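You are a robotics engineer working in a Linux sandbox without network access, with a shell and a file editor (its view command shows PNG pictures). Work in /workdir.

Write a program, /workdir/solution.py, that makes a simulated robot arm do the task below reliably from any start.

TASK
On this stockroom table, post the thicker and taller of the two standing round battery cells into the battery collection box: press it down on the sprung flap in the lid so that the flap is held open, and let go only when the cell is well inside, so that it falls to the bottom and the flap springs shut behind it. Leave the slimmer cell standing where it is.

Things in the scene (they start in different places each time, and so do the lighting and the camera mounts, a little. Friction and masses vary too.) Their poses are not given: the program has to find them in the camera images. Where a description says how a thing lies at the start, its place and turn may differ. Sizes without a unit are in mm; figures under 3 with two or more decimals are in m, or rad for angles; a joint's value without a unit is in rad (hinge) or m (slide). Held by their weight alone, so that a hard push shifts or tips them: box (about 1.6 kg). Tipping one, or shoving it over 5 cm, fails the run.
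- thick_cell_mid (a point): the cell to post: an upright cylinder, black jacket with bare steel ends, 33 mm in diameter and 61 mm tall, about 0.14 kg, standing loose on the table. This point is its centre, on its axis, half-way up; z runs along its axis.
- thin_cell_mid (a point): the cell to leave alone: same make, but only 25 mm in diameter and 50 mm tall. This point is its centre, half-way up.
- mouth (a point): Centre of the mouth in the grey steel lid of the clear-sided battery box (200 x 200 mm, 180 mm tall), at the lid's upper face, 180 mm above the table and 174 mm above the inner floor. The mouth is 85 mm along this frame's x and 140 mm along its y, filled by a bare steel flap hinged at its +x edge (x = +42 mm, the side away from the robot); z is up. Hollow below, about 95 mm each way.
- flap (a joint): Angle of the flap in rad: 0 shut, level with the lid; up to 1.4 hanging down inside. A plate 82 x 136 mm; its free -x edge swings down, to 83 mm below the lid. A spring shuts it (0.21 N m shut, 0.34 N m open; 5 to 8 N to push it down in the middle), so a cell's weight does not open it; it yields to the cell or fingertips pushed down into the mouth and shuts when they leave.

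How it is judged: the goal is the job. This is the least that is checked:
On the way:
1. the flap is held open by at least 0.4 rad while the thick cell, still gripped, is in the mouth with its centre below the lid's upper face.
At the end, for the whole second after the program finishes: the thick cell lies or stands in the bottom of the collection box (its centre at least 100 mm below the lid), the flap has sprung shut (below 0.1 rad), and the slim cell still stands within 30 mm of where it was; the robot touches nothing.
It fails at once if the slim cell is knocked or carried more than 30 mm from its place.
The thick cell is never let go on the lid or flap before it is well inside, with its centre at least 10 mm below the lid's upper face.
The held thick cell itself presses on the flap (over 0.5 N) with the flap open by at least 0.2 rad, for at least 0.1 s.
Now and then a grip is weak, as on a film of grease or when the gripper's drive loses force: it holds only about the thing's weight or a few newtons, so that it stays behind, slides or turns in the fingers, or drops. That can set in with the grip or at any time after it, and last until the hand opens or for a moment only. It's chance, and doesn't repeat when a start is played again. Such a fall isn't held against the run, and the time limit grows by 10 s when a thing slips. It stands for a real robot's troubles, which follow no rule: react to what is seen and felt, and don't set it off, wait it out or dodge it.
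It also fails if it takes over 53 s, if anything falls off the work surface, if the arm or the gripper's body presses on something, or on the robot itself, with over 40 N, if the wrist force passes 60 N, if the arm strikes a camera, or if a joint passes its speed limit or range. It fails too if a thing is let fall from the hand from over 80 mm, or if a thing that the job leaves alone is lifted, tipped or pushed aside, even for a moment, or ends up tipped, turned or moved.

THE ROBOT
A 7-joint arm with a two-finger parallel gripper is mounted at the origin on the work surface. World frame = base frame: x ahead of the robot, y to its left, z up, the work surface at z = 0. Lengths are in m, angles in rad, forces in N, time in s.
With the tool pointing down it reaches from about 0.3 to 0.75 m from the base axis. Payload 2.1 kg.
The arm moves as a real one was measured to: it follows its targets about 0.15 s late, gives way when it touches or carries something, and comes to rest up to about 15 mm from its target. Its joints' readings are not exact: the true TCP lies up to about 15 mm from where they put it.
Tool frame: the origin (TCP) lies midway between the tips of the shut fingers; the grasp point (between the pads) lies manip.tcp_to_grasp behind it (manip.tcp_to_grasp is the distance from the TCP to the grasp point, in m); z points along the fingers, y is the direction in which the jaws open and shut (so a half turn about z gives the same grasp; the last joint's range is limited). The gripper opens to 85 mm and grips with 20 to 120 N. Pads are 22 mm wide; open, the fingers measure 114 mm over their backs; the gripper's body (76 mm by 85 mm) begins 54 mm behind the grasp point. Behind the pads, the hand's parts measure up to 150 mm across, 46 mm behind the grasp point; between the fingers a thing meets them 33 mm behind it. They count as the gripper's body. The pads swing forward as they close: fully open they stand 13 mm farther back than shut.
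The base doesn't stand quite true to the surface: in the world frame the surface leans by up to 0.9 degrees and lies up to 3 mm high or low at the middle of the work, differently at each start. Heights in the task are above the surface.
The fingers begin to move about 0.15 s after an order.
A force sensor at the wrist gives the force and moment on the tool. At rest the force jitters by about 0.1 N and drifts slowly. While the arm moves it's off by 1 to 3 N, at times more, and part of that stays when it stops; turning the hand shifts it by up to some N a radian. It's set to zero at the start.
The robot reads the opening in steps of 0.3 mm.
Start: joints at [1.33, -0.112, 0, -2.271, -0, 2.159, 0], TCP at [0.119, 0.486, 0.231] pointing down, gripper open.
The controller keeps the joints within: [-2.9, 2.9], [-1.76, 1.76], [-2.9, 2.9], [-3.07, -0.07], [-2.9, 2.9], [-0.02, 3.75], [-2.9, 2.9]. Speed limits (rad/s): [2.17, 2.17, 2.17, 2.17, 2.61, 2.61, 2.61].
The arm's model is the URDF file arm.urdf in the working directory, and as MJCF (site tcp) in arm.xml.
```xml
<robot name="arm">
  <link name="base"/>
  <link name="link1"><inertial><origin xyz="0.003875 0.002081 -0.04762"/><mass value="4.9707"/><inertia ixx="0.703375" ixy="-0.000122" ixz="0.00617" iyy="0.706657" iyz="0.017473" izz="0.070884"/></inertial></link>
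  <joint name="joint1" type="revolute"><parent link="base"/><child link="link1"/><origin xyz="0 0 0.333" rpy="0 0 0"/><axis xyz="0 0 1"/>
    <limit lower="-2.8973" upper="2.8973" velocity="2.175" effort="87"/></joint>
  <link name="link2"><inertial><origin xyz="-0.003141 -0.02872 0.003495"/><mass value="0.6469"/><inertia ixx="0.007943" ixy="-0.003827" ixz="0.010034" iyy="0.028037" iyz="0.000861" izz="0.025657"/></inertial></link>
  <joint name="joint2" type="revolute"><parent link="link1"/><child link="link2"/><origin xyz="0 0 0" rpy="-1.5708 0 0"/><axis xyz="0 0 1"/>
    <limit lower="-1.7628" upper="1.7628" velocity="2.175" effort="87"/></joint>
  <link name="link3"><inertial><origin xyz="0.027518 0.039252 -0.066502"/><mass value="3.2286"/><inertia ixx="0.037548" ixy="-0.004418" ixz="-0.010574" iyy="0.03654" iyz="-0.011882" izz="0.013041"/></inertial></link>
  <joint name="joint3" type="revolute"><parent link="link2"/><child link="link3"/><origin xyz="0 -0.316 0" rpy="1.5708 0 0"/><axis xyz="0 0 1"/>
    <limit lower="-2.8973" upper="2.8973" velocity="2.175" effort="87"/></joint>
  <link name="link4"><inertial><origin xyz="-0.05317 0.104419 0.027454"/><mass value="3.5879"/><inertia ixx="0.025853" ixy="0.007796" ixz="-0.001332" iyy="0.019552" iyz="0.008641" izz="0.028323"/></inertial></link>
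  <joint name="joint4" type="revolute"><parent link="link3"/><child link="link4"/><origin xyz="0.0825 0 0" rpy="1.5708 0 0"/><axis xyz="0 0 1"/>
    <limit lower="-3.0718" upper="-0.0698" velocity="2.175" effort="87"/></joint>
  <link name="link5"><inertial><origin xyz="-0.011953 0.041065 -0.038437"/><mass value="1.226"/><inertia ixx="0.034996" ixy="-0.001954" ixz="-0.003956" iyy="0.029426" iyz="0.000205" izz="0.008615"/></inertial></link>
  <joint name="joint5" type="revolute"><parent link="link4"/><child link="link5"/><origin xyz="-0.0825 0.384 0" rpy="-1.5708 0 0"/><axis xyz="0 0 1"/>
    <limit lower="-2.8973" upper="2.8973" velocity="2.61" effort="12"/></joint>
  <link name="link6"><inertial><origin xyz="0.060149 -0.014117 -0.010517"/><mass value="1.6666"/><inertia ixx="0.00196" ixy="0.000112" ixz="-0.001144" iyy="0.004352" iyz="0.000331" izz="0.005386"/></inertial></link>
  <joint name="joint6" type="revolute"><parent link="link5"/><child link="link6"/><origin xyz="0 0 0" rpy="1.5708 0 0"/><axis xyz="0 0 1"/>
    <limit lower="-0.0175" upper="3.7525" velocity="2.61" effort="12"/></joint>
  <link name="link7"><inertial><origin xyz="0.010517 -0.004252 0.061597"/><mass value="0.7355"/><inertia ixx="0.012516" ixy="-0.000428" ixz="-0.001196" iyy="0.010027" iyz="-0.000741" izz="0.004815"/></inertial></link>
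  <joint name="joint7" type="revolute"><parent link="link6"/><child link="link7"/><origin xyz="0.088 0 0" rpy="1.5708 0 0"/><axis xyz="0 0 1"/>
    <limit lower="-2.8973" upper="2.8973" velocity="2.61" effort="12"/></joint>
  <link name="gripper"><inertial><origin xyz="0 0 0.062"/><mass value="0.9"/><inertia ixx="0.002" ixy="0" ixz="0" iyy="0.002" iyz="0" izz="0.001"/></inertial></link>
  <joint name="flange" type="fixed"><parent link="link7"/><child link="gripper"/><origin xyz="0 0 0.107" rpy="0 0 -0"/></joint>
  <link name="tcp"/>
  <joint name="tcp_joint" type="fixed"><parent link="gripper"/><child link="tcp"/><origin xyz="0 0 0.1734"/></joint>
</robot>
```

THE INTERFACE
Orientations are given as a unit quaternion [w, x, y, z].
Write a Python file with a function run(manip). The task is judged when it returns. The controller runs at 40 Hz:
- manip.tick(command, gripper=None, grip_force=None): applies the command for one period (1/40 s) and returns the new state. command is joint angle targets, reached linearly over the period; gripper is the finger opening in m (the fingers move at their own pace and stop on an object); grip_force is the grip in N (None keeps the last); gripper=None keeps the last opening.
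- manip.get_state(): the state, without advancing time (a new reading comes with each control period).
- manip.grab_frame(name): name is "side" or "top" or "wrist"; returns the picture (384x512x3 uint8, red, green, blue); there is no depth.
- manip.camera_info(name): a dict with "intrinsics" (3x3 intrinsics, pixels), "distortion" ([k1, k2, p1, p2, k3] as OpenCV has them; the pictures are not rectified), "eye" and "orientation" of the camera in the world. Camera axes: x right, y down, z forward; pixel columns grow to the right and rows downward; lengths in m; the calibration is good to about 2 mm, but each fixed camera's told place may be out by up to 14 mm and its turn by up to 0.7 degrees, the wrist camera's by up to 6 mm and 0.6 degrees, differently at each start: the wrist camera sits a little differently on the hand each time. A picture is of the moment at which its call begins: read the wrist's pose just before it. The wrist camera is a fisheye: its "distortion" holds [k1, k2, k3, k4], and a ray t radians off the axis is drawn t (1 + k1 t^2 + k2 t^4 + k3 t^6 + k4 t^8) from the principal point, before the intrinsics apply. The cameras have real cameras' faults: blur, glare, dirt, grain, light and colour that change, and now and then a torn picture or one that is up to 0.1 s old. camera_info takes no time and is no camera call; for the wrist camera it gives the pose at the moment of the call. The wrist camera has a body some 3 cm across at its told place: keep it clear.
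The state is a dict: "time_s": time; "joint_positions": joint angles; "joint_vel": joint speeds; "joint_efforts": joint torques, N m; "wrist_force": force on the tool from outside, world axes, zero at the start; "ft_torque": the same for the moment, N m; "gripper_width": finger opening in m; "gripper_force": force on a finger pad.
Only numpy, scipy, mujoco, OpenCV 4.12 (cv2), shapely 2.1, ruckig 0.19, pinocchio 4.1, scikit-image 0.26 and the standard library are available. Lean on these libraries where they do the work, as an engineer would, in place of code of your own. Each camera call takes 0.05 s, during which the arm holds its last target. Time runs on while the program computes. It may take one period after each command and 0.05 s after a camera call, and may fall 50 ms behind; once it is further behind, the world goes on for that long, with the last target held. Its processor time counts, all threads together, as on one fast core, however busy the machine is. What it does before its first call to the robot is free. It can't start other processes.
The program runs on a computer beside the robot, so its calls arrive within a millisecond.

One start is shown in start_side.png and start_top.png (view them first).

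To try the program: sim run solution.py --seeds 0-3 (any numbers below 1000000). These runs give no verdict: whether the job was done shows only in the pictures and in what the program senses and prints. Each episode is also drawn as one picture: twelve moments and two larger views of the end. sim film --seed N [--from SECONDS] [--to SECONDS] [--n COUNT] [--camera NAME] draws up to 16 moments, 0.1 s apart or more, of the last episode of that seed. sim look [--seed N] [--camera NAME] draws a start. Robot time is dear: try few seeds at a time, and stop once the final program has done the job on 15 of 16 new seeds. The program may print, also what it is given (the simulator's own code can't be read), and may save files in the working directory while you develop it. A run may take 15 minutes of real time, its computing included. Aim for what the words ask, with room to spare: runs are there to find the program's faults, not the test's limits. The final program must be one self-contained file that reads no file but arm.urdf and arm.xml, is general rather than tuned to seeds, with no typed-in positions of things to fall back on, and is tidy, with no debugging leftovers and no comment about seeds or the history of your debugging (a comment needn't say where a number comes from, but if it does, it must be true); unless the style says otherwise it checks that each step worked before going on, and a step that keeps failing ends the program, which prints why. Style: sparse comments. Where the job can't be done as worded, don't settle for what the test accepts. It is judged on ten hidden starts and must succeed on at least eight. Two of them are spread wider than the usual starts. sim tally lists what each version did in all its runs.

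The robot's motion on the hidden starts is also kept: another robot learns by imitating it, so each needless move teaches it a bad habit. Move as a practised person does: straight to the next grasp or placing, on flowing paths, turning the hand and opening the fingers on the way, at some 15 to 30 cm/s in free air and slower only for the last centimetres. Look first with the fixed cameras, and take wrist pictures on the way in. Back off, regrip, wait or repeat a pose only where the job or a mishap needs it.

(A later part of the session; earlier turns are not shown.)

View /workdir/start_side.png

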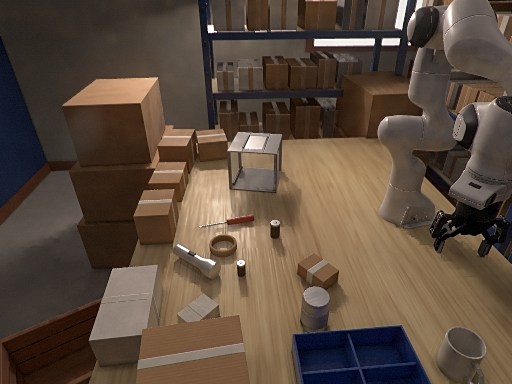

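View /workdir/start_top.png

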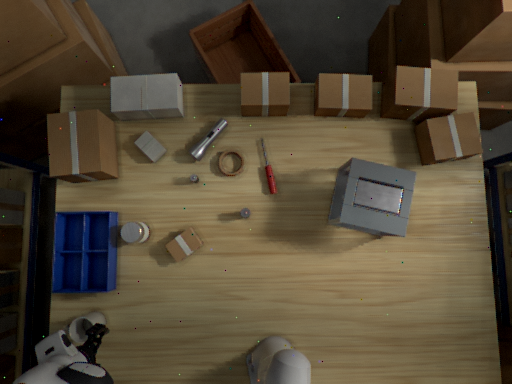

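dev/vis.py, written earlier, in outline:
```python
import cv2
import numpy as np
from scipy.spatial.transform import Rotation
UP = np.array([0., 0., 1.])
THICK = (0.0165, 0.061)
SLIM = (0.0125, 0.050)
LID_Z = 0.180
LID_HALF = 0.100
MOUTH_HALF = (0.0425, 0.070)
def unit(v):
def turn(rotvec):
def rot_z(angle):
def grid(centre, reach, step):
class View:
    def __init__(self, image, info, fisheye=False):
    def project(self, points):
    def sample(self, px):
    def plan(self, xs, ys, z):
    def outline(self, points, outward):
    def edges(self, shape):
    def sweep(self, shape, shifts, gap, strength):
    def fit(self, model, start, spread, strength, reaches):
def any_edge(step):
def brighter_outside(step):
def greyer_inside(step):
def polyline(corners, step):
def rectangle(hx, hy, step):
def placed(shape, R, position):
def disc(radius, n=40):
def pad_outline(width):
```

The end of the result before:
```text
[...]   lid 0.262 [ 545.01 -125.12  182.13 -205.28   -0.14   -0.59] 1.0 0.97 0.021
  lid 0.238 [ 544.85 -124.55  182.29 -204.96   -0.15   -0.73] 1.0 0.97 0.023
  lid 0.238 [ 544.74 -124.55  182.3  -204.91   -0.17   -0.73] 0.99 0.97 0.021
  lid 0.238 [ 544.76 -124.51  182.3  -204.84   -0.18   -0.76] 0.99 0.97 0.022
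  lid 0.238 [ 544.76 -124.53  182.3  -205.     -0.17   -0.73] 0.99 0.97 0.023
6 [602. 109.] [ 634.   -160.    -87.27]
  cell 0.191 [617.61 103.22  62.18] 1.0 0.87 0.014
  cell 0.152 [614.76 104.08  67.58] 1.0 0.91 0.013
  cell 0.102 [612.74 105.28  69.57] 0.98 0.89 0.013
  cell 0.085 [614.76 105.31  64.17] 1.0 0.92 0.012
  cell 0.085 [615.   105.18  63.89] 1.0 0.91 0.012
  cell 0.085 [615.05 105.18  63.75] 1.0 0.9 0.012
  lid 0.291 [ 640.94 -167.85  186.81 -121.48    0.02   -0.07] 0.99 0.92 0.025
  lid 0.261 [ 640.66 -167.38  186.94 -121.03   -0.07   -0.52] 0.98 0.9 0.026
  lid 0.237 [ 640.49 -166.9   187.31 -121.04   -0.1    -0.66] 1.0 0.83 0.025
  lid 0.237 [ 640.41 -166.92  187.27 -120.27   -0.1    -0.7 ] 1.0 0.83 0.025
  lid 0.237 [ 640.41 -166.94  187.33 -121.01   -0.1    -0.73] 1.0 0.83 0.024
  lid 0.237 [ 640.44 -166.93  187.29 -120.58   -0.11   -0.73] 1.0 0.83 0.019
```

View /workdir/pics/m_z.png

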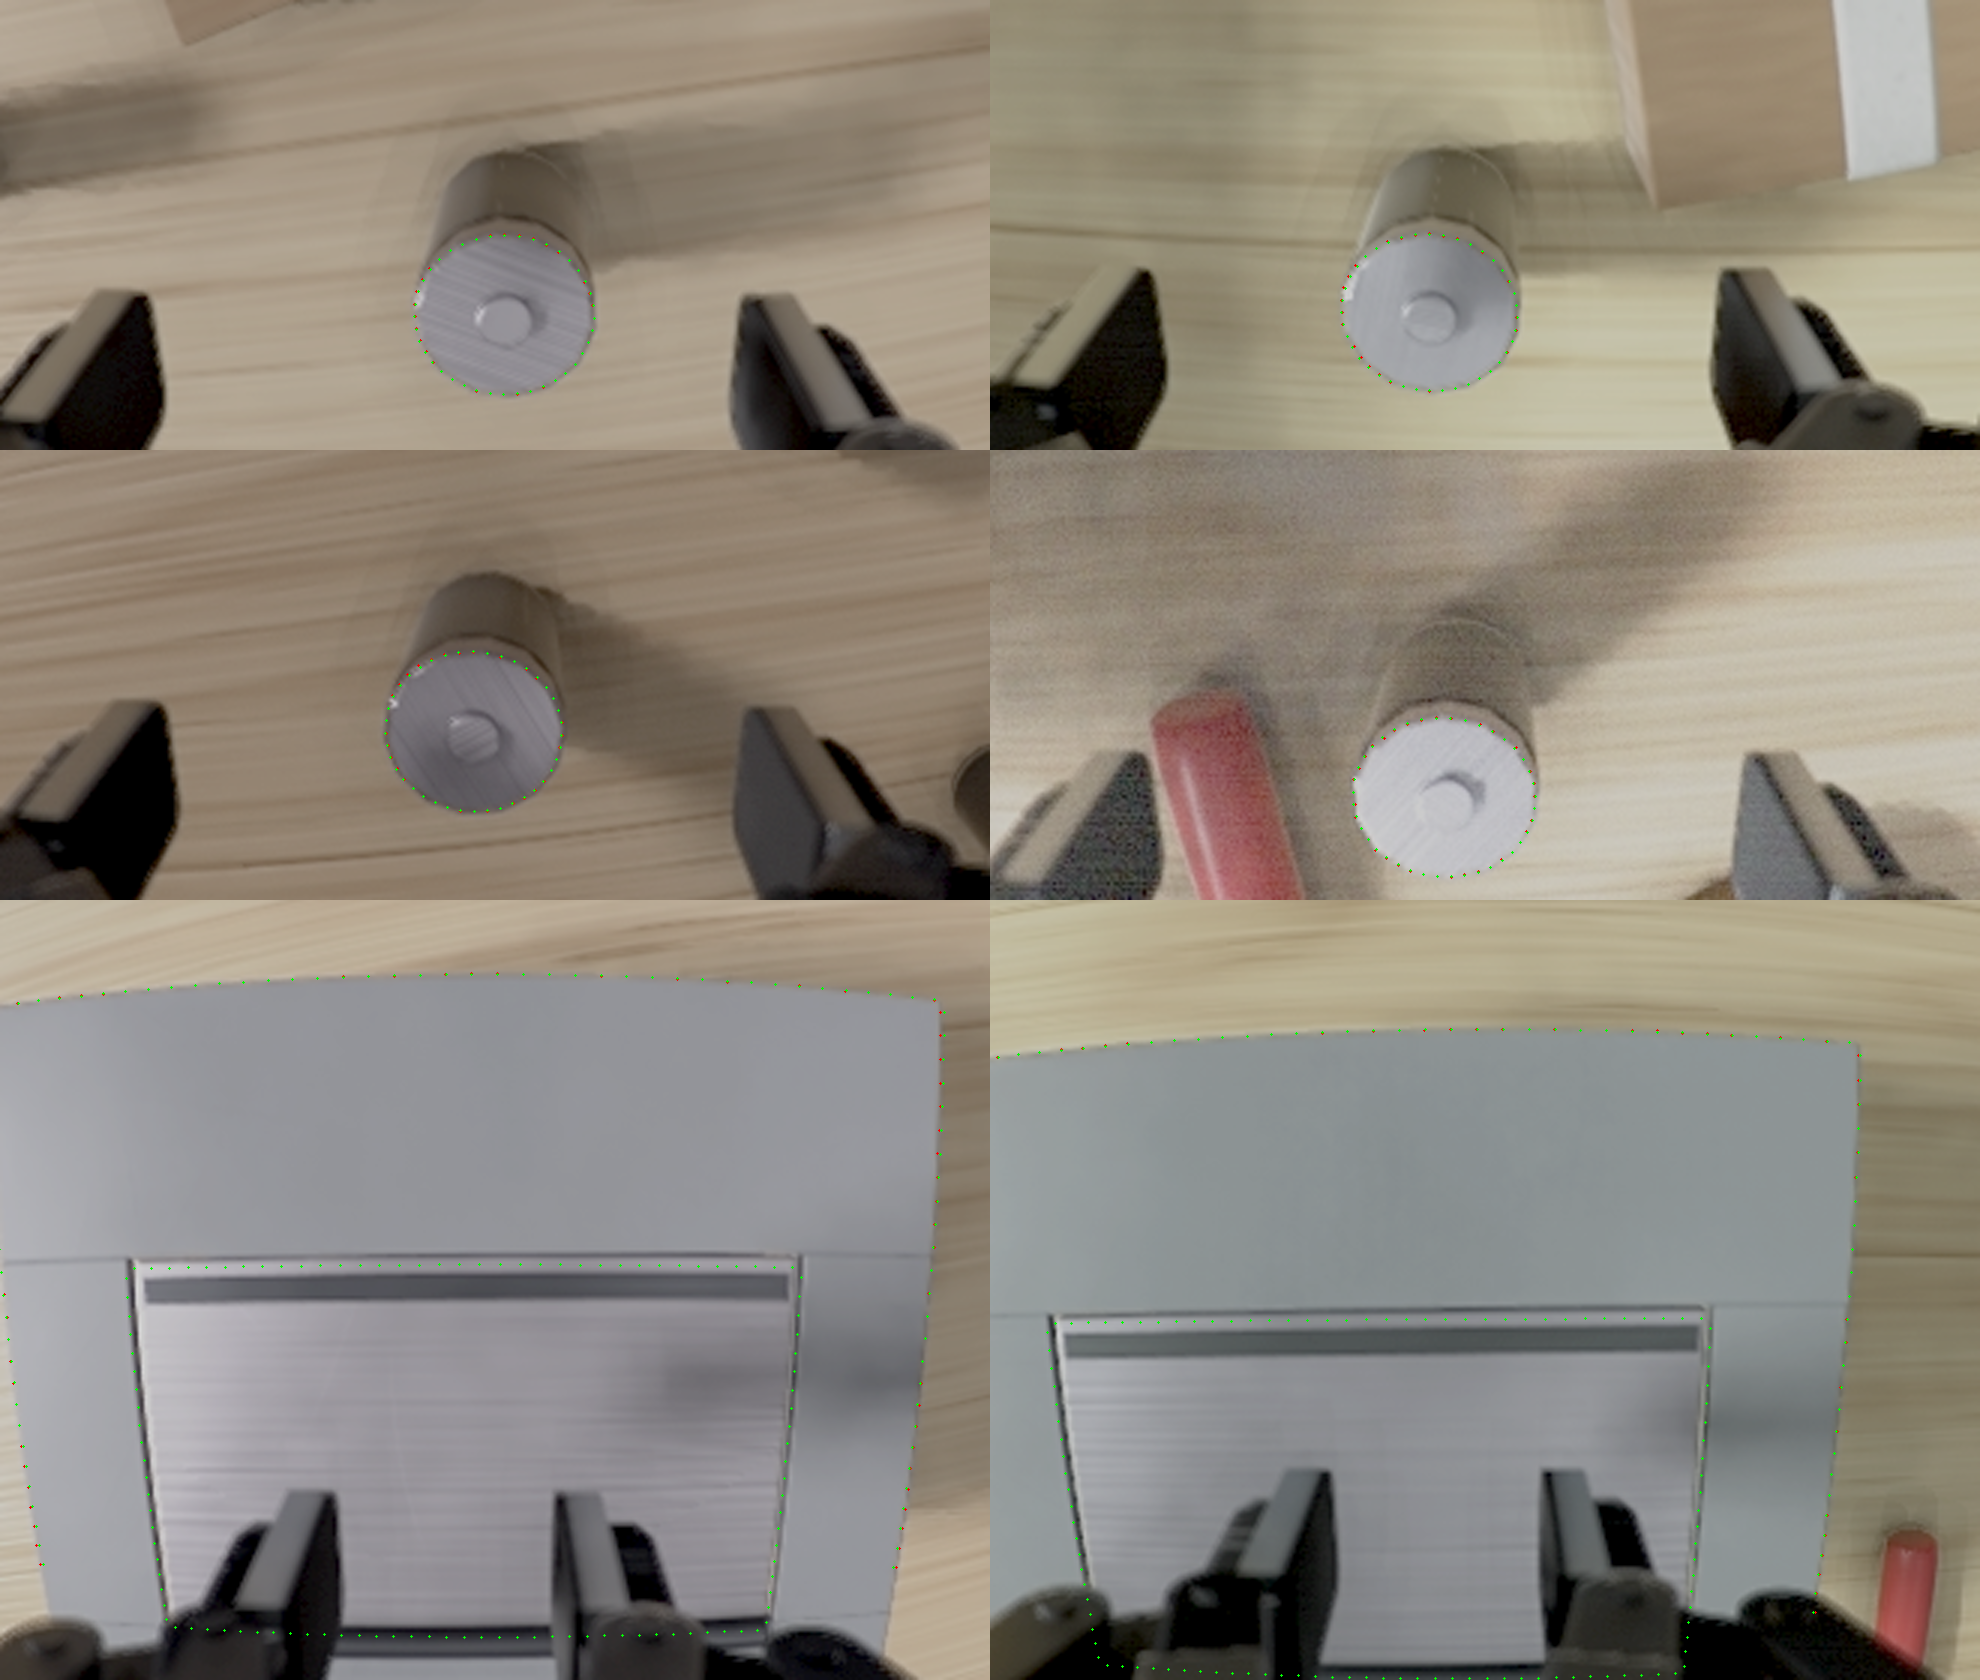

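```bash
cd /workdir; cat > dev/t4.py <<'E'
import sys,pickle,time; sys.path.insert(0,'dev')
from vis import *
ims=[]
for s in range(20):
    d=pickle.load(open(f'data/s{s}.pkl','rb'))
    top=View(np.mean(d['top']['imgs'][:2],0),d['top']['info'])
    xs,ys=np.arange(.15,.85,.004),np.arange(-.62,.62,.004)
    g=cv2.GaussianBlur(top.plan(xs,ys,.055)[...,1],(0,0),1.2)
    u=np.clip((g+2.5)*64,0,255).astype(np.uint8)
    wood=cv2.medianBlur(u,121)
    df=(u.astype(float)-wood)/64
    im=np.dstack([np.clip(df/.3,0,1),np.abs(df)>.15,np.clip(-df/.3,0,1)])*[255,120,255]
    ims.append(cv2.resize(im[::-1,::-1].astype(np.uint8),None,fx=1.5,fy=1.5))
cv2.imwrite('pics/m_z.png',np.vstack([np.hstack(ims[i:i+4]) for i in range(0,20,4)]))
E
python3 dev/t4.py
```

View /workdir/pics/m_z.png

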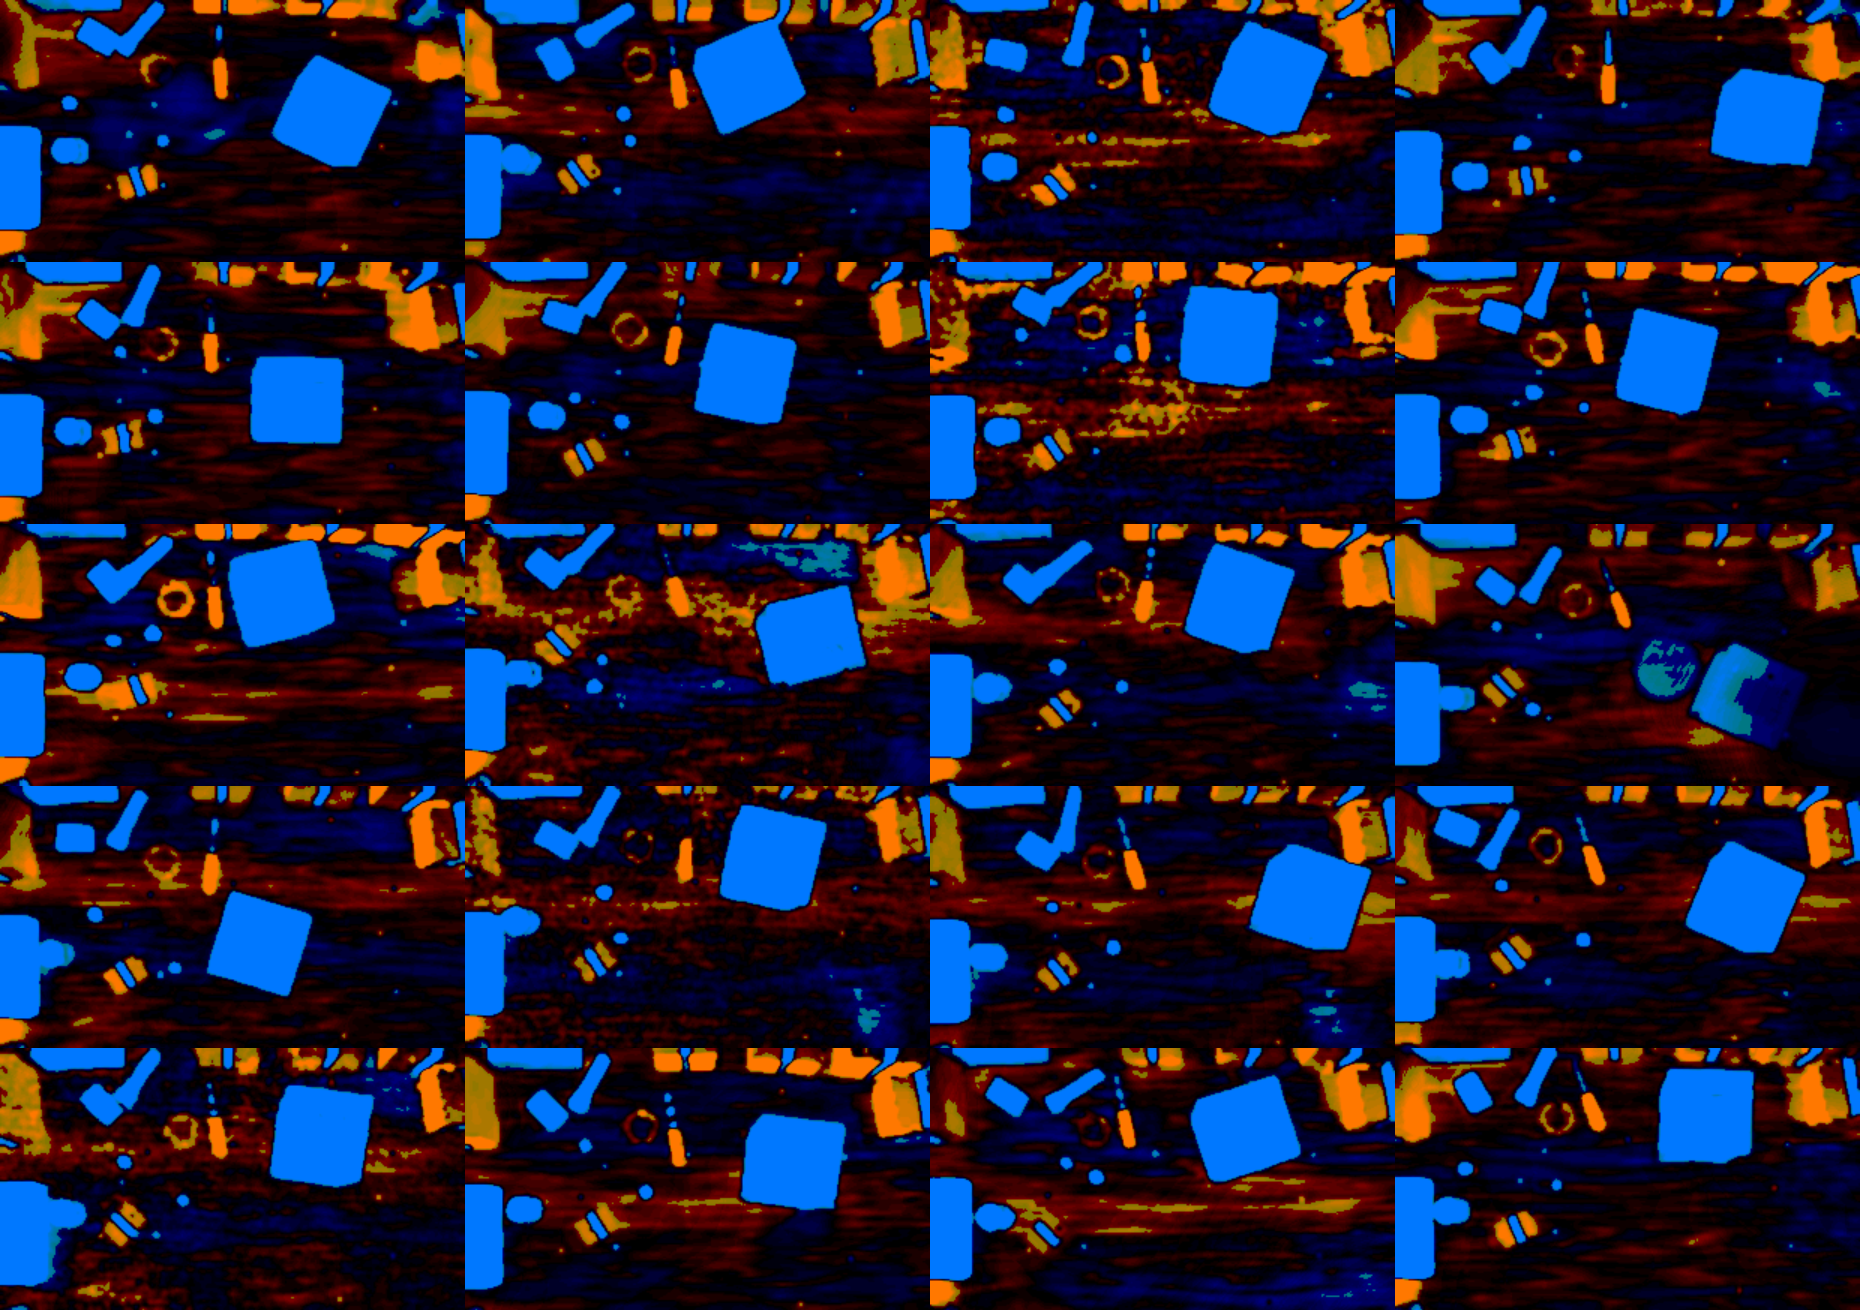

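```bash
cd /workdir; cat > solution.py <<'E'
"""Post the thick battery cell through the sprung flap of the collection box."""
from collections import deque

import cv2
import mujoco
import numpy as np
from ruckig import InputParameter, OutputParameter, Ruckig, Synchronization
from scipy.interpolate import BSpline
from scipy.spatial.transform import Rotation

cv2.setNumThreads(1)

DT = 1 / 40
LAG = 0.15
CRUISE = 0.28
UP = np.array([0.0, 0.0, 1.0])
LEVEL = np.eye(3)

RADIUS, HEIGHT = THICK = 0.0165, 0.061
SLIM = 0.0125, 0.050
NUB = 0.002
LID_Z, LID_HALF = 0.180, 0.100
MOUTH_HALF = 0.0425, 0.070
PAD_HALF = 0.011

APPROACH_WIDTH = 0.066
RELEASE_WIDTH = 0.046
GRIP_FORCE = 90
BITE = 0.021            # length of the cell between the pads
POST_DEPTH = 0.063      # fingertips below the lid: a short fall, with the gripper's body still outside
POST_X = -0.008         # toward the flap's free edge
OVER_CLUTTER = 0.17
OVER_BOX = 0.28


class Failure(Exception):
    """The job cannot go on."""


class Mishap(Exception):
    """A step went wrong and may be tried again."""


def unit(v):
    return v / np.linalg.norm(v, axis=-1, keepdims=True)


def turn(rotvec):
    return cv2.Rodrigues(np.asarray(rotvec, float))[0]


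def rotvec(R):
    return Rotation.from_matrix(R).as_rotvec()


def rot_z(angle):
    return turn(angle * UP)


def pointing_down(yaw):
    return rot_z(yaw) @ np.diag([1.0, -1.0, -1.0])


def at_height(point, z):
    return np.array([point[0], point[1], z])


def grid(reach, step):
    x, y = np.meshgrid(*2 * [np.arange(-reach, reach + 1e-9, step)])
    return np.stack([x.ravel(), y.ravel(), np.zeros(x.size)], -1)


# A shape is a pair (points, tangents), wound so that its normals in the picture point outward.

def polyline(corners, step):
    corners = np.asarray(corners, float)
    points, tangents = [], []
    for a, b in zip(corners[:-1], corners[1:]):
        n = max(int(np.linalg.norm(b - a) / step), 1)
        points.append(a + np.outer((np.arange(n) + 0.5) / n, b - a))
        tangents.append(np.tile(unit(b - a), (n, 1)))
    return np.array([np.vstack(points), np.vstack(tangents)])


def rectangle(hx, hy, step):
    return polyline([[hx, -hy, 0], [hx, hy, 0], [-hx, hy, 0], [-hx, -hy, 0], [hx, -hy, 0]], step)


def arc(radius, angles):
    ring = np.stack([np.cos(angles), np.sin(angles), 0 * angles], -1)
    return np.array([radius * ring, np.cross(UP, ring)])


def disc(radius):
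    return arc(radius, np.linspace(0, 2 * np.pi, 40, endpoint=False))


def placed(shape, R, position):
    return np.array([shape[0] @ R.T + position, shape[1] @ R.T])


def jacket_outline(eye, foot, size):
    """Outline of a standing cell's black jacket as seen from eye."""
    r, h = size
    rim = arc(r, np.linspace(-1.25, 1.25, 8))
    shape = np.hstack([rim, placed(rim, LEVEL, h * UP) * [[[1]], [[-1]]],
                       polyline([[0, r, 0.05 * h], [0, r, 0.9 * h]], h / 10),
                       polyline([[0, -r, 0.9 * h], [0, -r, 0.05 * h]], h / 10)])
    return placed(shape, rot_z(np.arctan2(eye[1] - foot[1], eye[0] - foot[0])), foot)


def pad_outline(width):
    """The pads' edges that the wrist camera sees against the background, in the tool frame."""
    y, z = width / 2, -0.013 * (width / 0.085) ** 2.7
    corners = np.array([[-PAD_HALF, y + 0.006, z], [-PAD_HALF, y, z], [PAD_HALF, y, z], [PAD_HALF, y, z - 0.016]])
    return np.hstack([polyline(corners[::-1], 0.0015), polyline(corners * [1, -1, 1], 0.0015)])


def any_edge(step):
    return np.hypot(step[..., 0], step[..., 1])


def darker_inside(step):
    return step[..., 0]


def greyer_inside(step):
    return 0.3 * np.abs(step[..., 0]) - step[..., 1]


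class View:
    """A calibrated picture, kept as two features: log brightness and greyness (blue against red)."""

    def __init__(self, image, info, fisheye=False):
        self.K = np.asarray(info["intrinsics"], float)
        self.distortion = np.asarray(info["distortion"], float)
        self.eye = np.array(info["eye"], float)
        self.R = Rotation.from_quat(np.roll(info["orientation"], -1)).as_matrix()
        self.fisheye = fisheye
        log = cv2.log(cv2.GaussianBlur(image.astype(np.float32), (0, 0), 0.7) + 12)
        self.features = cv2.transform(log, np.float32([[1 / 3, 1 / 3, 1 / 3], [-1.5, 0, 1.5]]))

    def project(self, points):
        x, y, z = np.moveaxis((points - self.eye) @ self.R, -1, 0)
        k = self.distortion
        if self.fisheye:
            r = np.hypot(x, y) + 1e-12
            t = np.arctan2(r, z)
            s = t * np.polyval([k[3], k[2], k[1], k[0], 1], t * t) / r
            x, y = x * s, y * s
        else:
            x, y = x / z, y / z
            r2 = x * x + y * y
            s = np.polyval([k[4], k[1], k[0], 1], np.minimum(r2, 1.5))
            x, y = (x * s + 2 * k[2] * x * y + k[3] * (r2 + 2 * x * x),
                    y * s + 2 * k[3] * x * y + k[2] * (r2 + 2 * y * y))
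        return np.stack([self.K[0, 0] * x + self.K[0, 2], self.K[1, 1] * y + self.K[1, 2]], -1)

    def sample(self, pixels):
        return cv2.remap(self.features, pixels.astype(np.float32), None, cv2.INTER_LINEAR,
                         borderMode=cv2.BORDER_REPLICATE)

    def edges(self, shape):
        pixels = self.project(shape[0])
        along = unit(self.project(shape[0] + 1e-4 * shape[1]) - pixels)
        return pixels, along[:, ::-1] * [-1, 1]

    def sweep(self, shape, shifts, gap, strength, contrast=0.3):
        """The shift that best lays a shape on the picture's edges, and its score, at most 1."""
        pixels, normal = self.edges(shape)
        middle = shape[0].mean(0)
        pixels = pixels + (self.project(middle + shifts) - self.project(middle))[:, None]
        step = self.sample(pixels + gap * normal) - self.sample(pixels - gap * normal)
        score = np.tanh(strength(step) / contrast).mean(1)
        return shifts[score.argmax()], float(score.max())

    def fit(self, model, start, spread, strength, reaches):
        """Parameters that lay model's shape on nearby edges, and the share of its points that agree."""
        x, spread = np.array(start, float), np.asarray(spread, float)
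        for reach in reaches:
            pixels, normal = self.edges(model(x))
            found, clear = self._nearest_edges(pixels, normal, reach, strength)
            J = np.stack([((self.project(model(x + d)[0]) - pixels) * normal).sum(1) / 1e-4
                          for d in 1e-4 * np.eye(len(x))], 1)
            miss = found
            for scale in np.geomspace(reach, 0.7, 5):
                weighted = J.T * (clear / (1 + (miss / scale) ** 2) ** 2)
                dx = np.linalg.solve(weighted @ J + np.diag(spread ** -2),
                                     weighted @ found + (start - x) / spread ** 2)
                miss = found - J @ dx
            x += dx
        return x, float(np.mean(clear * (np.abs(miss) < 1.2)))

    def _nearest_edges(self, pixels, normal, reach, strength):
        offsets = np.arange(-reach - 1, reach + 1.01, 0.25)
        profile = self.sample(pixels[:, None] + offsets[:, None] * normal[:, None])
        light = np.exp(profile[..., 0])
        profile[..., 0] = light / light.mean(1, keepdims=True)
        response = strength(profile[:, 8:] - profile[:, :-8])
        offsets = offsets[4:-4]
        peak = (response * (1 - 0.4 * (offsets / reach) ** 2)).argmax(1)
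        height = response[np.arange(len(peak)), peak]
        mass = (np.abs(offsets - offsets[peak, None]) <= 1) * np.maximum(response - 0.6 * height[:, None], 0) + 1e-9
        inside = ((pixels > 2) & (pixels < np.array(self.features.shape[1::-1]) - 3)).all(1)
        return mass @ offsets / mass.sum(1), np.clip(height / 0.1, 0, 1) * inside


class Plan:
    """The top picture laid out on a horizontal plane over the arm's reach."""
    STEP = 0.004
    CORNER = np.array([0.05, -0.68])

    def __init__(self, top, z):
        i, j = np.mgrid[:218, :341]
        self.points = np.dstack([np.dstack([i, j]) * self.STEP + self.CORNER, np.full(i.shape, z)])
        self.features = top.sample(top.project(self.points))
        self.range = np.linalg.norm(self.points[..., :2], axis=-1)
        self.reachable = (self.range > 0.27) & (self.range < 0.79)
        grey = np.clip(64 * (cv2.GaussianBlur(self.features[..., 1], (0, 0), 1.2) + 2), 0, 255).astype(np.uint8)
        self.tint = (grey.astype(np.float32) - cv2.medianBlur(grey, 121)) / 64

    def clutter(self, points):
        """How little the plan looks like bare wood at these points, 0 to 1."""
        ij = np.rint((points[..., :2] - self.CORNER) / self.STEP).astype(int)
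        ij = np.clip(ij, 0, np.array(self.tint.shape) - 1)
        return np.clip((np.abs(self.tint[ij[..., 0], ij[..., 1]]) - 0.12) / 0.15, 0, 1)

    def peaks(self, score, count):
        score = np.where(self.reachable, score, -1).astype(np.float32)
        top = self.reachable & (score == cv2.dilate(score, np.ones((9, 9))))
        order = np.argsort(-score[top])[:count]
        return zip(self.points[top][order], score[top][order])


def find_box(top):
    """Centre and yaw of the mouth: a grey square with a rectangle in it."""
    plan = Plan(top, LID_Z)
    gx, gy = (cv2.Sobel(plan.features, -1, *order) / 8 for order in ((0, 1), (1, 0)))
    energy = (gx * gx + gy * gy).sum(-1) + 0.03 ** 2
    field = np.dstack([(gx * gx - gy * gy).sum(-1) / energy, 2 * (gx * gy).sum(-1) / energy])
    field = cv2.GaussianBlur(field, (0, 0), 0.8)
    grey = cv2.blur(np.clip(plan.tint / 0.3, -1, 1) * (plan.features[..., 1] < 0.8), (37, 37))
    points, tangents = np.hstack([rectangle(LID_HALF, LID_HALF, plan.STEP), rectangle(*MOUTH_HALF, plan.STEP)])
    best = -1, None, None
    for yaw in np.radians(np.arange(-60, 61, 5)):
        i, j = np.rint((points @ rot_z(yaw).T)[:, :2] / plan.STEP).astype(int).T + 37
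        template = np.zeros((75, 75), np.float32)
        template[i, j] = (np.abs(tangents[:, 1]) - np.abs(tangents[:, 0])) / len(points)
        aligned = field @ np.float32([np.cos(2 * yaw), np.sin(2 * yaw)])
        score = cv2.filter2D(aligned, -1, template, borderType=cv2.BORDER_CONSTANT) + 0.25 * grey
        for centre, value in plan.peaks(score, 1):
            if value > best[0]:
                best = value, centre, yaw
    if best[0] < 0.4:
        raise Mishap("the box is not in the top picture")
    return best[1:]


def find_standing_cells(plan, side):
    """Feet of the standing cells, the thickest-looking first: grey spots from above, black from the side."""
    smooth = cv2.GaussianBlur(plan.features, (0, 0), 1.1)
    steps = [smooth - np.roll(smooth, (round(6 * np.cos(a)), round(6 * np.sin(a))), (0, 1))
             for a in np.arange(8) * np.pi / 4]
    spot = np.sort(np.dstack([s[..., 1] + 0.2 * np.abs(s[..., 0]) for s in steps]), -1)[..., :4].mean(-1)
    cells = []
    for point, contrast in plan.peaks(spot, 16):
        foot = at_height(point, 0)
        (shift, thick), (_, slim) = (side.sweep(jacket_outline(side.eye, foot, size), grid(0.046, 0.002), 1.2,
                                                darker_inside, 0.5) for size in (THICK, SLIM))
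        cells.append((max(thick, slim) + 0.6 * min(contrast, 0.5), thick / max(slim, 0.1), foot + shift / 2, foot))
    cells.sort(key=lambda cell: -cell[0])
    cells[:2] = sorted(cells[:2], key=lambda cell: -cell[1])
    return [cell[2:] for cell in cells[:3]]


class Arm:
    """Leads the tool along smooth paths that can be paced and nudged while under way."""

    def __init__(self, manip, model):
        self.manip, self.model, self.data = manip, model, mujoco.MjData(model)
        self.state = manip.get_state()
        self.q = np.array(self.state["joint_positions"])
        self.tcp, self.R = self.aim, self.aim_R = self.forward(self.q)
        self.clock = self.time
        self.aims = deque([(self.clock, self.aim, self.aim_R)], maxlen=12)
        self.forces = deque([np.zeros(3)], maxlen=4)
        self.trim = np.zeros(6)
        self.width = self.grip = None
        self.otg, self.now, self.next = Ruckig(5, DT), InputParameter(5), OutputParameter(5)
        self.now.synchronization = Synchronization.No
        self.now.max_acceleration = [1.0, 0.7, 0.7, 0.7, 4.0]
        self.now.max_jerk = [8.0, 8.0, 8.0, 8.0, 40.0]
        self.travel([self.aim], self.aim_R)

    @property
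    def time(self):
        return self.state["time_s"]

    @property
    def force(self):
        return np.mean(self.forces, 0)

    @property
    def remaining(self):
        return self.distance[-1] - self.now.current_position[0]

    @property
    def arrived(self):
        return self.remaining < 1e-4 and np.abs(self.now.current_velocity).max() < 0.01

    def forward(self, q):
        self.data.qpos[:] = q
        mujoco.mj_kinematics(self.model, self.data)
        return self.data.site_xpos[0].copy(), self.data.site_xmat[0].reshape(3, 3).copy()

    def inverse(self, position, R, q, iterations=3):
        """Joint angles for a pose, near q and with the elbow kept up."""
        q, J = q.copy(), np.zeros((7, 7))
        J[6, 2] = 0.1
        low, high = self.model.jnt_range.T
        for _ in range(iterations):
            p, now = self.forward(q)
            mujoco.mj_comPos(self.model, self.data)
            mujoco.mj_jacSite(self.model, self.data, J[:3], J[3:6], 0)
            error = np.r_[position - p, rotvec(R @ now.T), -0.1 * q[2]]
            q = np.clip(q + np.linalg.solve(J.T @ J + 2e-4 * np.eye(7), J.T @ error), low + 0.06, high - 0.06)
        return q

    def travel(self, corners, R, turning=(0.0, 1.0)):
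        """Set out along a rounded polyline, turning the hand to R over the given part of it."""
        points = np.array([self.aim, *corners])
        degree = min(2, len(points) - 1)
        knots = np.r_[[0] * degree, np.linspace(0, 1, len(points) - degree + 1), [1] * degree]
        self.path = BSpline(knots, points, degree)(np.linspace(0, 1, 300))
        self.distance = np.r_[0, np.cumsum(np.linalg.norm(np.diff(self.path, axis=0), axis=1) + 1e-9)]
        self.start_R, self.rotation, self.turning = self.aim_R, rotvec(R @ self.aim_R.T), turning
        span = self.distance[-1] * (turning[1] - turning[0])
        self.top_speed = min(CRUISE, max(span / (np.linalg.norm(self.rotation) + 1e-6), 0.02))
        self.now.current_position = self.now.current_velocity = self.now.current_acceleration = [0.0] * 5
        self.nudge = np.zeros(4)
        self.speed, self.hold_back = CRUISE, 0.0

    def step(self, lead=0):
        time = self.manip.get_state()["time_s"]
        self.clock = max(self.clock, time - 2 * DT)
        length = self.distance[-1]
        turning = self.now.current_position[0] < self.turning[1] * length
        self.now.max_velocity = [min(self.speed, self.top_speed if turning else CRUISE), 0.1, 0.1, 0.1, 0.5]
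        self.now.target_position = [max(length - self.hold_back, 0), *self.nudge]
        while self.clock < time + (lead + 0.5) * DT:
            self.otg.update(self.now, self.next)
            self.next.pass_to_input(self.now)
            self.clock += DT
        s, *shift, yaw = self.now.current_position
        self.aim = np.array([np.interp(s, self.distance, axis) for axis in self.path.T]) + shift
        u = np.interp(s / length, self.turning, (0, 1))
        self.aim_R = rot_z(yaw) @ turn(u * u * (3 - 2 * u) * self.rotation) @ self.start_R
        self.aims.append((self.clock, self.aim, self.aim_R))
        q = self.inverse(self.aim + self.trim[:3], turn(self.trim[3:]) @ self.aim_R, self.q)
        self.q = self.q + np.clip(q - self.q, -0.12, 0.12)
        self.state = self.manip.tick(self.q, gripper=self.width, grip_force=self.grip)
        self.tcp, self.R = self.forward(self.state["joint_positions"])
        self.forces.append(self.state["wrist_force"])
        self._trim()

    def _trim(self):
        """Work off the offset that joint friction and load leave between the arm and its delayed aim."""
        _, aim, aim_R = min(self.aims, key=lambda entry: abs(entry[0] - self.time + LAG))
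        error = np.r_[aim - self.tcp, rotvec(aim_R @ self.R.T)]
        motion = (self.aim - aim) / LAG
        error[:3] -= motion * (motion @ error[:3]) / (motion @ motion + 0.1 ** 2)
        limit = np.repeat([0.018, 0.045], 3)
        self.trim = np.clip(self.trim + 3.0 * DT * error, -limit, limit)

    def wait(self, seconds):
        end = self.time + seconds
        while self.time < end:
            self.step()

    def brake(self):
        speed = abs(self.now.current_velocity[0])
        self.hold_back = max(self.remaining - speed * (speed / 2 + 0.07), 0)
        self.wait(speed + 0.15)


class Job:
    def __init__(self, manip, model):
        self.manip, self.arm = manip, Arm(manip, model)
        self.mount_errors = []
        self.last_look = -1.0

    def fixed_view(self, name):
        frames = [self.manip.grab_frame(name) for _ in range(3)]
        a, b, c = frames
        return View(np.maximum(np.minimum(a, b), np.minimum(np.maximum(a, b), c)), self.manip.camera_info(name))

    def look(self, calibrate=False):
        """A wrist picture, with the camera placed by where it sees the pads."""
        arm = self.arm
        arm.step(lead=1)
        self.last_look = arm.time
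        info = self.manip.camera_info("wrist")
        view = View(self.manip.grab_frame("wrist"), info, fisheye=True)
        if calibrate:
            pads = pad_outline(arm.state["gripper_width"])
            tries = [view.sweep(placed(pads, arm.R, arm.tcp + z * arm.R[:, 2]), grid(0.009, 0.0015) @ arm.R.T, 2.5,
                                darker_inside, 0.5) + (z,) for z in (-0.005, 0, 0.005)]
            shift, _, z = max(tries, key=lambda entry: entry[1])
            error, agree = view.fit(lambda x: placed(pads, arm.R, arm.tcp + arm.R @ x), arm.R.T @ shift + z * UP,
                                    [0.01] * 3, darker_inside, (5, 2))
            if agree > 0.65 and np.abs(error).max() < 0.011:
                self.mount_errors.append(error)
        if self.mount_errors:
            view.eye -= arm.R @ np.median(self.mount_errors, 0)
        return view

    def look_due(self, interval):
        return self.arm.time - self.last_look > interval

    def step(self, force_limit=18):
        self.arm.step()
        if np.linalg.norm(self.arm.force) > force_limit:
            raise Mishap("the hand met something")

    def survey(self):
        top, side = self.fixed_view("top"), self.fixed_view("side")
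        self.look(calibrate=True)
        self.mouth, self.box_yaw = find_box(top)
        self.plan = Plan(top, 0.055)
        self.candidates = find_standing_cells(self.plan, side)

    def grasp_yaw(self, spot):
        """The hand's turn that keeps the fingers off the neighbours and is least out of the way."""
        fingers = grid(0.1, 0.005)
        fingers = fingers[(np.abs(fingers[:, 0]) < 0.028) & (np.abs(fingers[:, 1]) > 0.028)]
        weight = np.exp(-(fingers[:, 1] / 0.06) ** 2)
        yaws = self.box_yaw + np.radians(np.arange(-60, 111, 10))
        now = np.arctan2(self.arm.aim_R[1, 0], self.arm.aim_R[0, 0])
        cost = [weight @ self.plan.clutter(spot + fingers @ rot_z(yaw).T) / weight.sum()
                + 0.02 * (abs(yaw - now) + abs(yaw - self.box_yaw)) + 0.005 * abs(2 * yaw - now - self.box_yaw)
                for yaw in yaws]
        return yaws[np.argmin(cost)]

    def see_cell_top(self, view, near, reach):
        """Centre of the thick cell's top, if that is in view; its size tells it from the slim one."""
        face = disc(RADIUS)
        shift, score = view.sweep(placed(face, LEVEL, near), grid(reach, 0.002), 3, greyer_inside)
        top, agree = view.fit(lambda x: placed(face, LEVEL, x), near + shift, [0.01, 0.01, 0.1], greyer_inside,
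                              (5, 3, 2))
        log('cell',round(self.arm.tcp[2],3),top*1000,round(score,2),round(agree,2))
        if score > 0.35 and agree > 0.7 and abs(top[2] - near[2]) < 0.028:
            return top + NUB * UP

    def pick_standing(self, foot, yaw):
        arm = self.arm
        grasp = at_height(foot, foot[2] + HEIGHT - BITE)
        arm.travel([at_height(foot, foot[2] + 0.21), at_height(foot, foot[2] + 0.12), grasp], pointing_down(yaw), (0, 0.7))
        arm.width = APPROACH_WIDTH
        top, seen, misses = grasp + BITE * UP, [], 0
        while not arm.arrived:
            arm.speed = 0.04 + 1.6 * arm.remaining
            off = np.linalg.norm(arm.tcp[:2] - top[:2])
            arm.hold_back = 0 if len(seen) >= 2 and off < 0.008 else min(BITE + 0.012, arm.remaining)
            if 0.004 < arm.remaining < 0.15 and self.look_due(0.2):
                found = self.see_cell_top(self.look(calibrate=len(self.mount_errors) < 3), top, 0.016 if seen else 0.046)
                if found is not None:
                    seen.append(found)
                    top = np.median(seen[-3:], 0)
                    arm.nudge[:3] = top - BITE * UP - grasp
                elif len(seen) < 2:
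                    misses += 1
                    if misses > 6:
                        raise Mishap("the thick cell is not where it was expected")
            self.step()
        arm.width, arm.grip = 0.0, GRIP_FORCE
        end = arm.time + 1.2
        while arm.state["gripper_force"] < 0.5 * GRIP_FORCE and arm.time < end:
            self.step()
        log('grasp', (arm.tcp-top)*1000, arm.state['gripper_width'], arm.state['gripper_force'])
        if not self.holding():
            raise Mishap("the fingers did not close on the thick cell")
        self.foot = top - HEIGHT * UP

    def holding(self):
        return abs(self.arm.state["gripper_width"] - 2 * RADIUS) < 0.005

    def see_lid(self, view, reach):
        rim = polyline(np.array([[0.3, 1, 0], [-1, 1, 0], [-1, -1, 0], [0.3, -1, 0]]) * LID_HALF, 0.005)
        shift, score = view.sweep(placed(rim, rot_z(self.box_yaw), self.mouth), grid(reach, 0.003), 6, greyer_inside)
        x, agree = view.fit(lambda x: placed(rim, turn([x[4], x[5], 0]) @ rot_z(x[3]), x[:3]),
                            np.r_[self.mouth + shift, self.box_yaw, 0, 0], [0.01, 0.01, 0.02, 0.1, 0.01, 0.01],
                            any_edge, (14, 6, 3))
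        log('lid',round(self.arm.tcp[2],3),x*1000,round(score,2),round(agree,2))
        if agree > 0.6 and abs(x[2] - LID_Z) < 0.03:
            return x[:4]

    def post_point(self):
        return self.mouth + rot_z(self.box_yaw) @ [POST_X, 0, -POST_DEPTH]

    def post(self):
        arm = self.arm
        goal, yaw = self.post_point(), self.box_yaw
        arm.travel([at_height(arm.aim, OVER_BOX + 0.02), at_height(goal, OVER_BOX + 0.02), at_height(goal, OVER_BOX - 0.04), goal],
                   pointing_down(yaw), (0.15, 0.65))
        touch = POST_DEPTH + HEIGHT - BITE
        seen = []
        while not arm.arrived:
            above = arm.remaining - touch
            arm.speed = 0.06 + 1.8 * above if above > 0 else min(0.06 - 1.5 * above, 0.1, 0.03 + 2 * arm.remaining)
            off = np.linalg.norm((arm.tcp - self.post_point())[:2])
            arm.hold_back = 0 if len(seen) >= 2 and off < 0.007 or above < 0 else min(touch + 0.01, arm.remaining)
            if 0 < above < 0.1 and self.look_due(0.2):
                found = self.see_lid(self.look(), 0.012 if seen else 0.045)
                if found is not None:
                    seen.append(found)
                    *mouth, self.box_yaw = np.median(seen[-3:], 0)
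                    self.mouth = np.array(mouth)
                    arm.nudge = np.r_[self.post_point() - goal, self.box_yaw - yaw]
            elif self.look_due(0.3):
                self.look()
            self.step(25)
            if not self.holding():
                raise Mishap("the cell slipped from the fingers")
        arm.wait(0.15)
        log('release', rot_z(self.box_yaw).T@(arm.tcp-self.mouth)*1000, arm.force)
        self.look()
        arm.width = RELEASE_WIDTH
        arm.wait(0.45)
        arm.travel([at_height(arm.aim, self.mouth[2] + 0.06)], arm.aim_R)
        while not arm.arrived:
            arm.speed = 0.2
            self.step(25)
        arm.wait(0.2)
        self.look()
        self.fixed_view('side')

    def run(self):
        self.survey()
        foot, spot = self.candidates[0]
        log(self.candidates, self.mouth, self.box_yaw)
        self.pick_standing(foot, self.grasp_yaw(spot))
        self.post()


def run(manip):
    try:
        Job(manip, mujoco.MjModel.from_xml_path("arm.xml")).run()
    except (Failure, Mishap) as reason:
        print(f"Stopped: {reason}")
E
cat > dev/tail.py <<'E'

import pickle
np.set_printoptions(precision=2,suppress=True,linewidth=170)
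_run=run; _M=[None]
def log(*a): print('%.2f'%_M[0].get_state()['time_s'],*a)
class Rec:
    def __init__(s,m): s.m=m; s.log=[]; s.pics=[]; s.tcp_to_grasp=m.tcp_to_grasp
    def get_state(s): return s.m.get_state()
    def camera_info(s,n): return s.m.camera_info(n)
    def tick(s,q,gripper=None,grip_force=None):
        st=s.m.tick(q,gripper=gripper,grip_force=grip_force); a=_J[0].arm
        s.log.append((st,q.copy(),a.aim.copy(),a.aim_R.copy(),a.trim.copy(),gripper)); return st
    def grab_frame(s,n):
        st=s.m.get_state(); info=s.m.camera_info(n); im=s.m.grab_frame(n); s.pics.append(dict(name=n,state=st,info=info,img=im)); return im
_J=[None]; _init=Job.__init__
def _i(self,*a): _J[0]=self; _init(self,*a)
Job.__init__=_i
def extra(job): pass
#HOOK
def run(manip):
    _M[0]=manip; r=Rec(manip)
    try: _run(r); extra(_J[0])
    finally:
        name='/workdir/data/r_%d.pkl'%int(manip.camera_info('side')['eye'][0]*1e9)
        pickle.dump(dict(log=r.log,pics=r.pics,mount=_J[0].mount_errors),open(name,'wb')); print('mount',np.array(_J[0].mount_errors).ravel()*1000); print(name)
E
cat > dev/go.sh <<'E'
#!/bin/bash
cd /workdir; cat solution.py > dev/cur.py
if [ -n "$2" ]; then sed "/^#HOOK/r $2" dev/tail.py >> dev/cur.py; else cat dev/tail.py >> dev/cur.py; fi
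sim run dev/cur.py --seeds $1 > dev/log.txt; grep -v "pkl$" dev/log.txt; awk '/^seed/{s=$2; sub(":","",s)} /pkl$/{print "mv " $1 " data/r" s ".pkl"}' dev/log.txt | sh
E
chmod +x dev/go.sh
cat > dev/t5.py <<'E'
import sys,pickle,time; sys.path.insert(0,'.')
from solution import *
np.set_printoptions(precision=3,suppress=True,linewidth=170)
for s in range(20):
    d=pickle.load(open(f'data/s{s}.pkl','rb'))
    top,side=[View(np.median(d[n]['imgs'],0),d[n]['info']) for n in('top','side')]
    t=time.time();b=find_box(top);t1=time.time();c=find_standing_cells(Plan(top,.055),side)
    print(s,b[0][:2],round(b[1],2),[x[1][:2] for x in c],round(t1-t,2),round(time.time()-t1,2))
E
python3 dev/t5.py
```

```text
0 [ 0.534 -0.244] -0.44 [array([0.574, 0.432]), array([0.47 , 0.184]), array([0.342, 0.244])] 0.74 0.39
1 [ 0.622 -0.128] 0.44 [array([0.546, 0.196]), array([0.474, 0.176]), array([0.402, 0.332])] 0.73 0.35
2 [ 0.618 -0.26 ] -0.35 [array([0.542, 0.416]), array([0.482, 0.188]), array([0.366, 0.3  ])] 0.74 0.33
3 [ 0.514 -0.352] -0.17 [array([0.466, 0.284]), array([0.434, 0.136]), array([0.686, 0.048])] 0.75 0.34
4 [ 0.47  -0.156] -0.09 [array([0.438, 0.204]), array([0.61 , 0.296]), array([0.67 , 0.056])] 0.73 0.36
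5 [ 0.53  -0.112] -0.17 [array([0.422, 0.2  ]), array([0.486, 0.324]), array([0.35 , 0.312])] 0.73 0.36
6 [ 0.634 -0.16 ] -0.09 [array([0.602, 0.104]), array([0.654, 0.376]), array([0.37, 0.3 ])] 0.73 0.3
7 [ 0.562 -0.096] -0.26 [array([0.502, 0.248]), array([0.458, 0.112]), array([0.342, 0.292])] 0.69 0.29
8 [ 0.642 -0.12 ] 0.26 [array([0.554, 0.212]), array([0.538, 0.316]), array([0.382, 0.24 ])] 0.63 0.31
9 [ 0.534 -0.284] 0.26 [array([0.414, 0.264]), array([0.486, 0.252]), array([0.55 , 0.388])] 0.68 0.2
10 [ 0.63  -0.184] -0.35 [array([0.466, 0.276]), array([0.414, 0.104]), array([0.37 , 0.284])] 0.47 0.18
11 [ 0.382 -0.3  ] -0.44 [array([0.354, 0.252]), array([0.574, 0.348]), array([0.398, 0.312])] 0.59 0.19
12 [ 0.422 -0.06 ] -0.26 [array([0.506, 0.368]), array([0.362, 0.152]), array([0.362, 0.296])] 0.48 0.21
13 [ 0.638 -0.184] -0.17 [array([0.566, 0.248]), array([0.442, 0.2  ]), array([0.398, 0.284])] 0.47 0.2
14 [ 0.53  -0.368] -0.26 [array([0.418, 0.128]), array([0.526, 0.292]), array([0.37 , 0.292])] 0.48 0.19
15 [ 0.534 -0.296] -0.44 [array([0.438, 0.112]), array([0.582, 0.332]), array([0.418, 0.324])] 0.47 0.19
16 [ 0.594 -0.22 ] -0.17 [array([0.546, 0.288]), array([0.442, 0.128]), array([0.394, 0.308])] 0.48 0.2
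17 [ 0.53  -0.236] -0.09 [array([0.462, 0.132]), array([0.586, 0.296]), array([0.394, 0.28 ])] 0.66 0.29
18 [ 0.606 -0.208] 0.35 [array([0.502, 0.176]), array([0.542, 0.256]), array([0.37 , 0.324])] 0.72 0.34
19 [ 0.65  -0.196] -0.09 [array([0.526, 0.432]), array([0.482, 0.188]), array([0.386, 0.304])] 0.72 0.33
```

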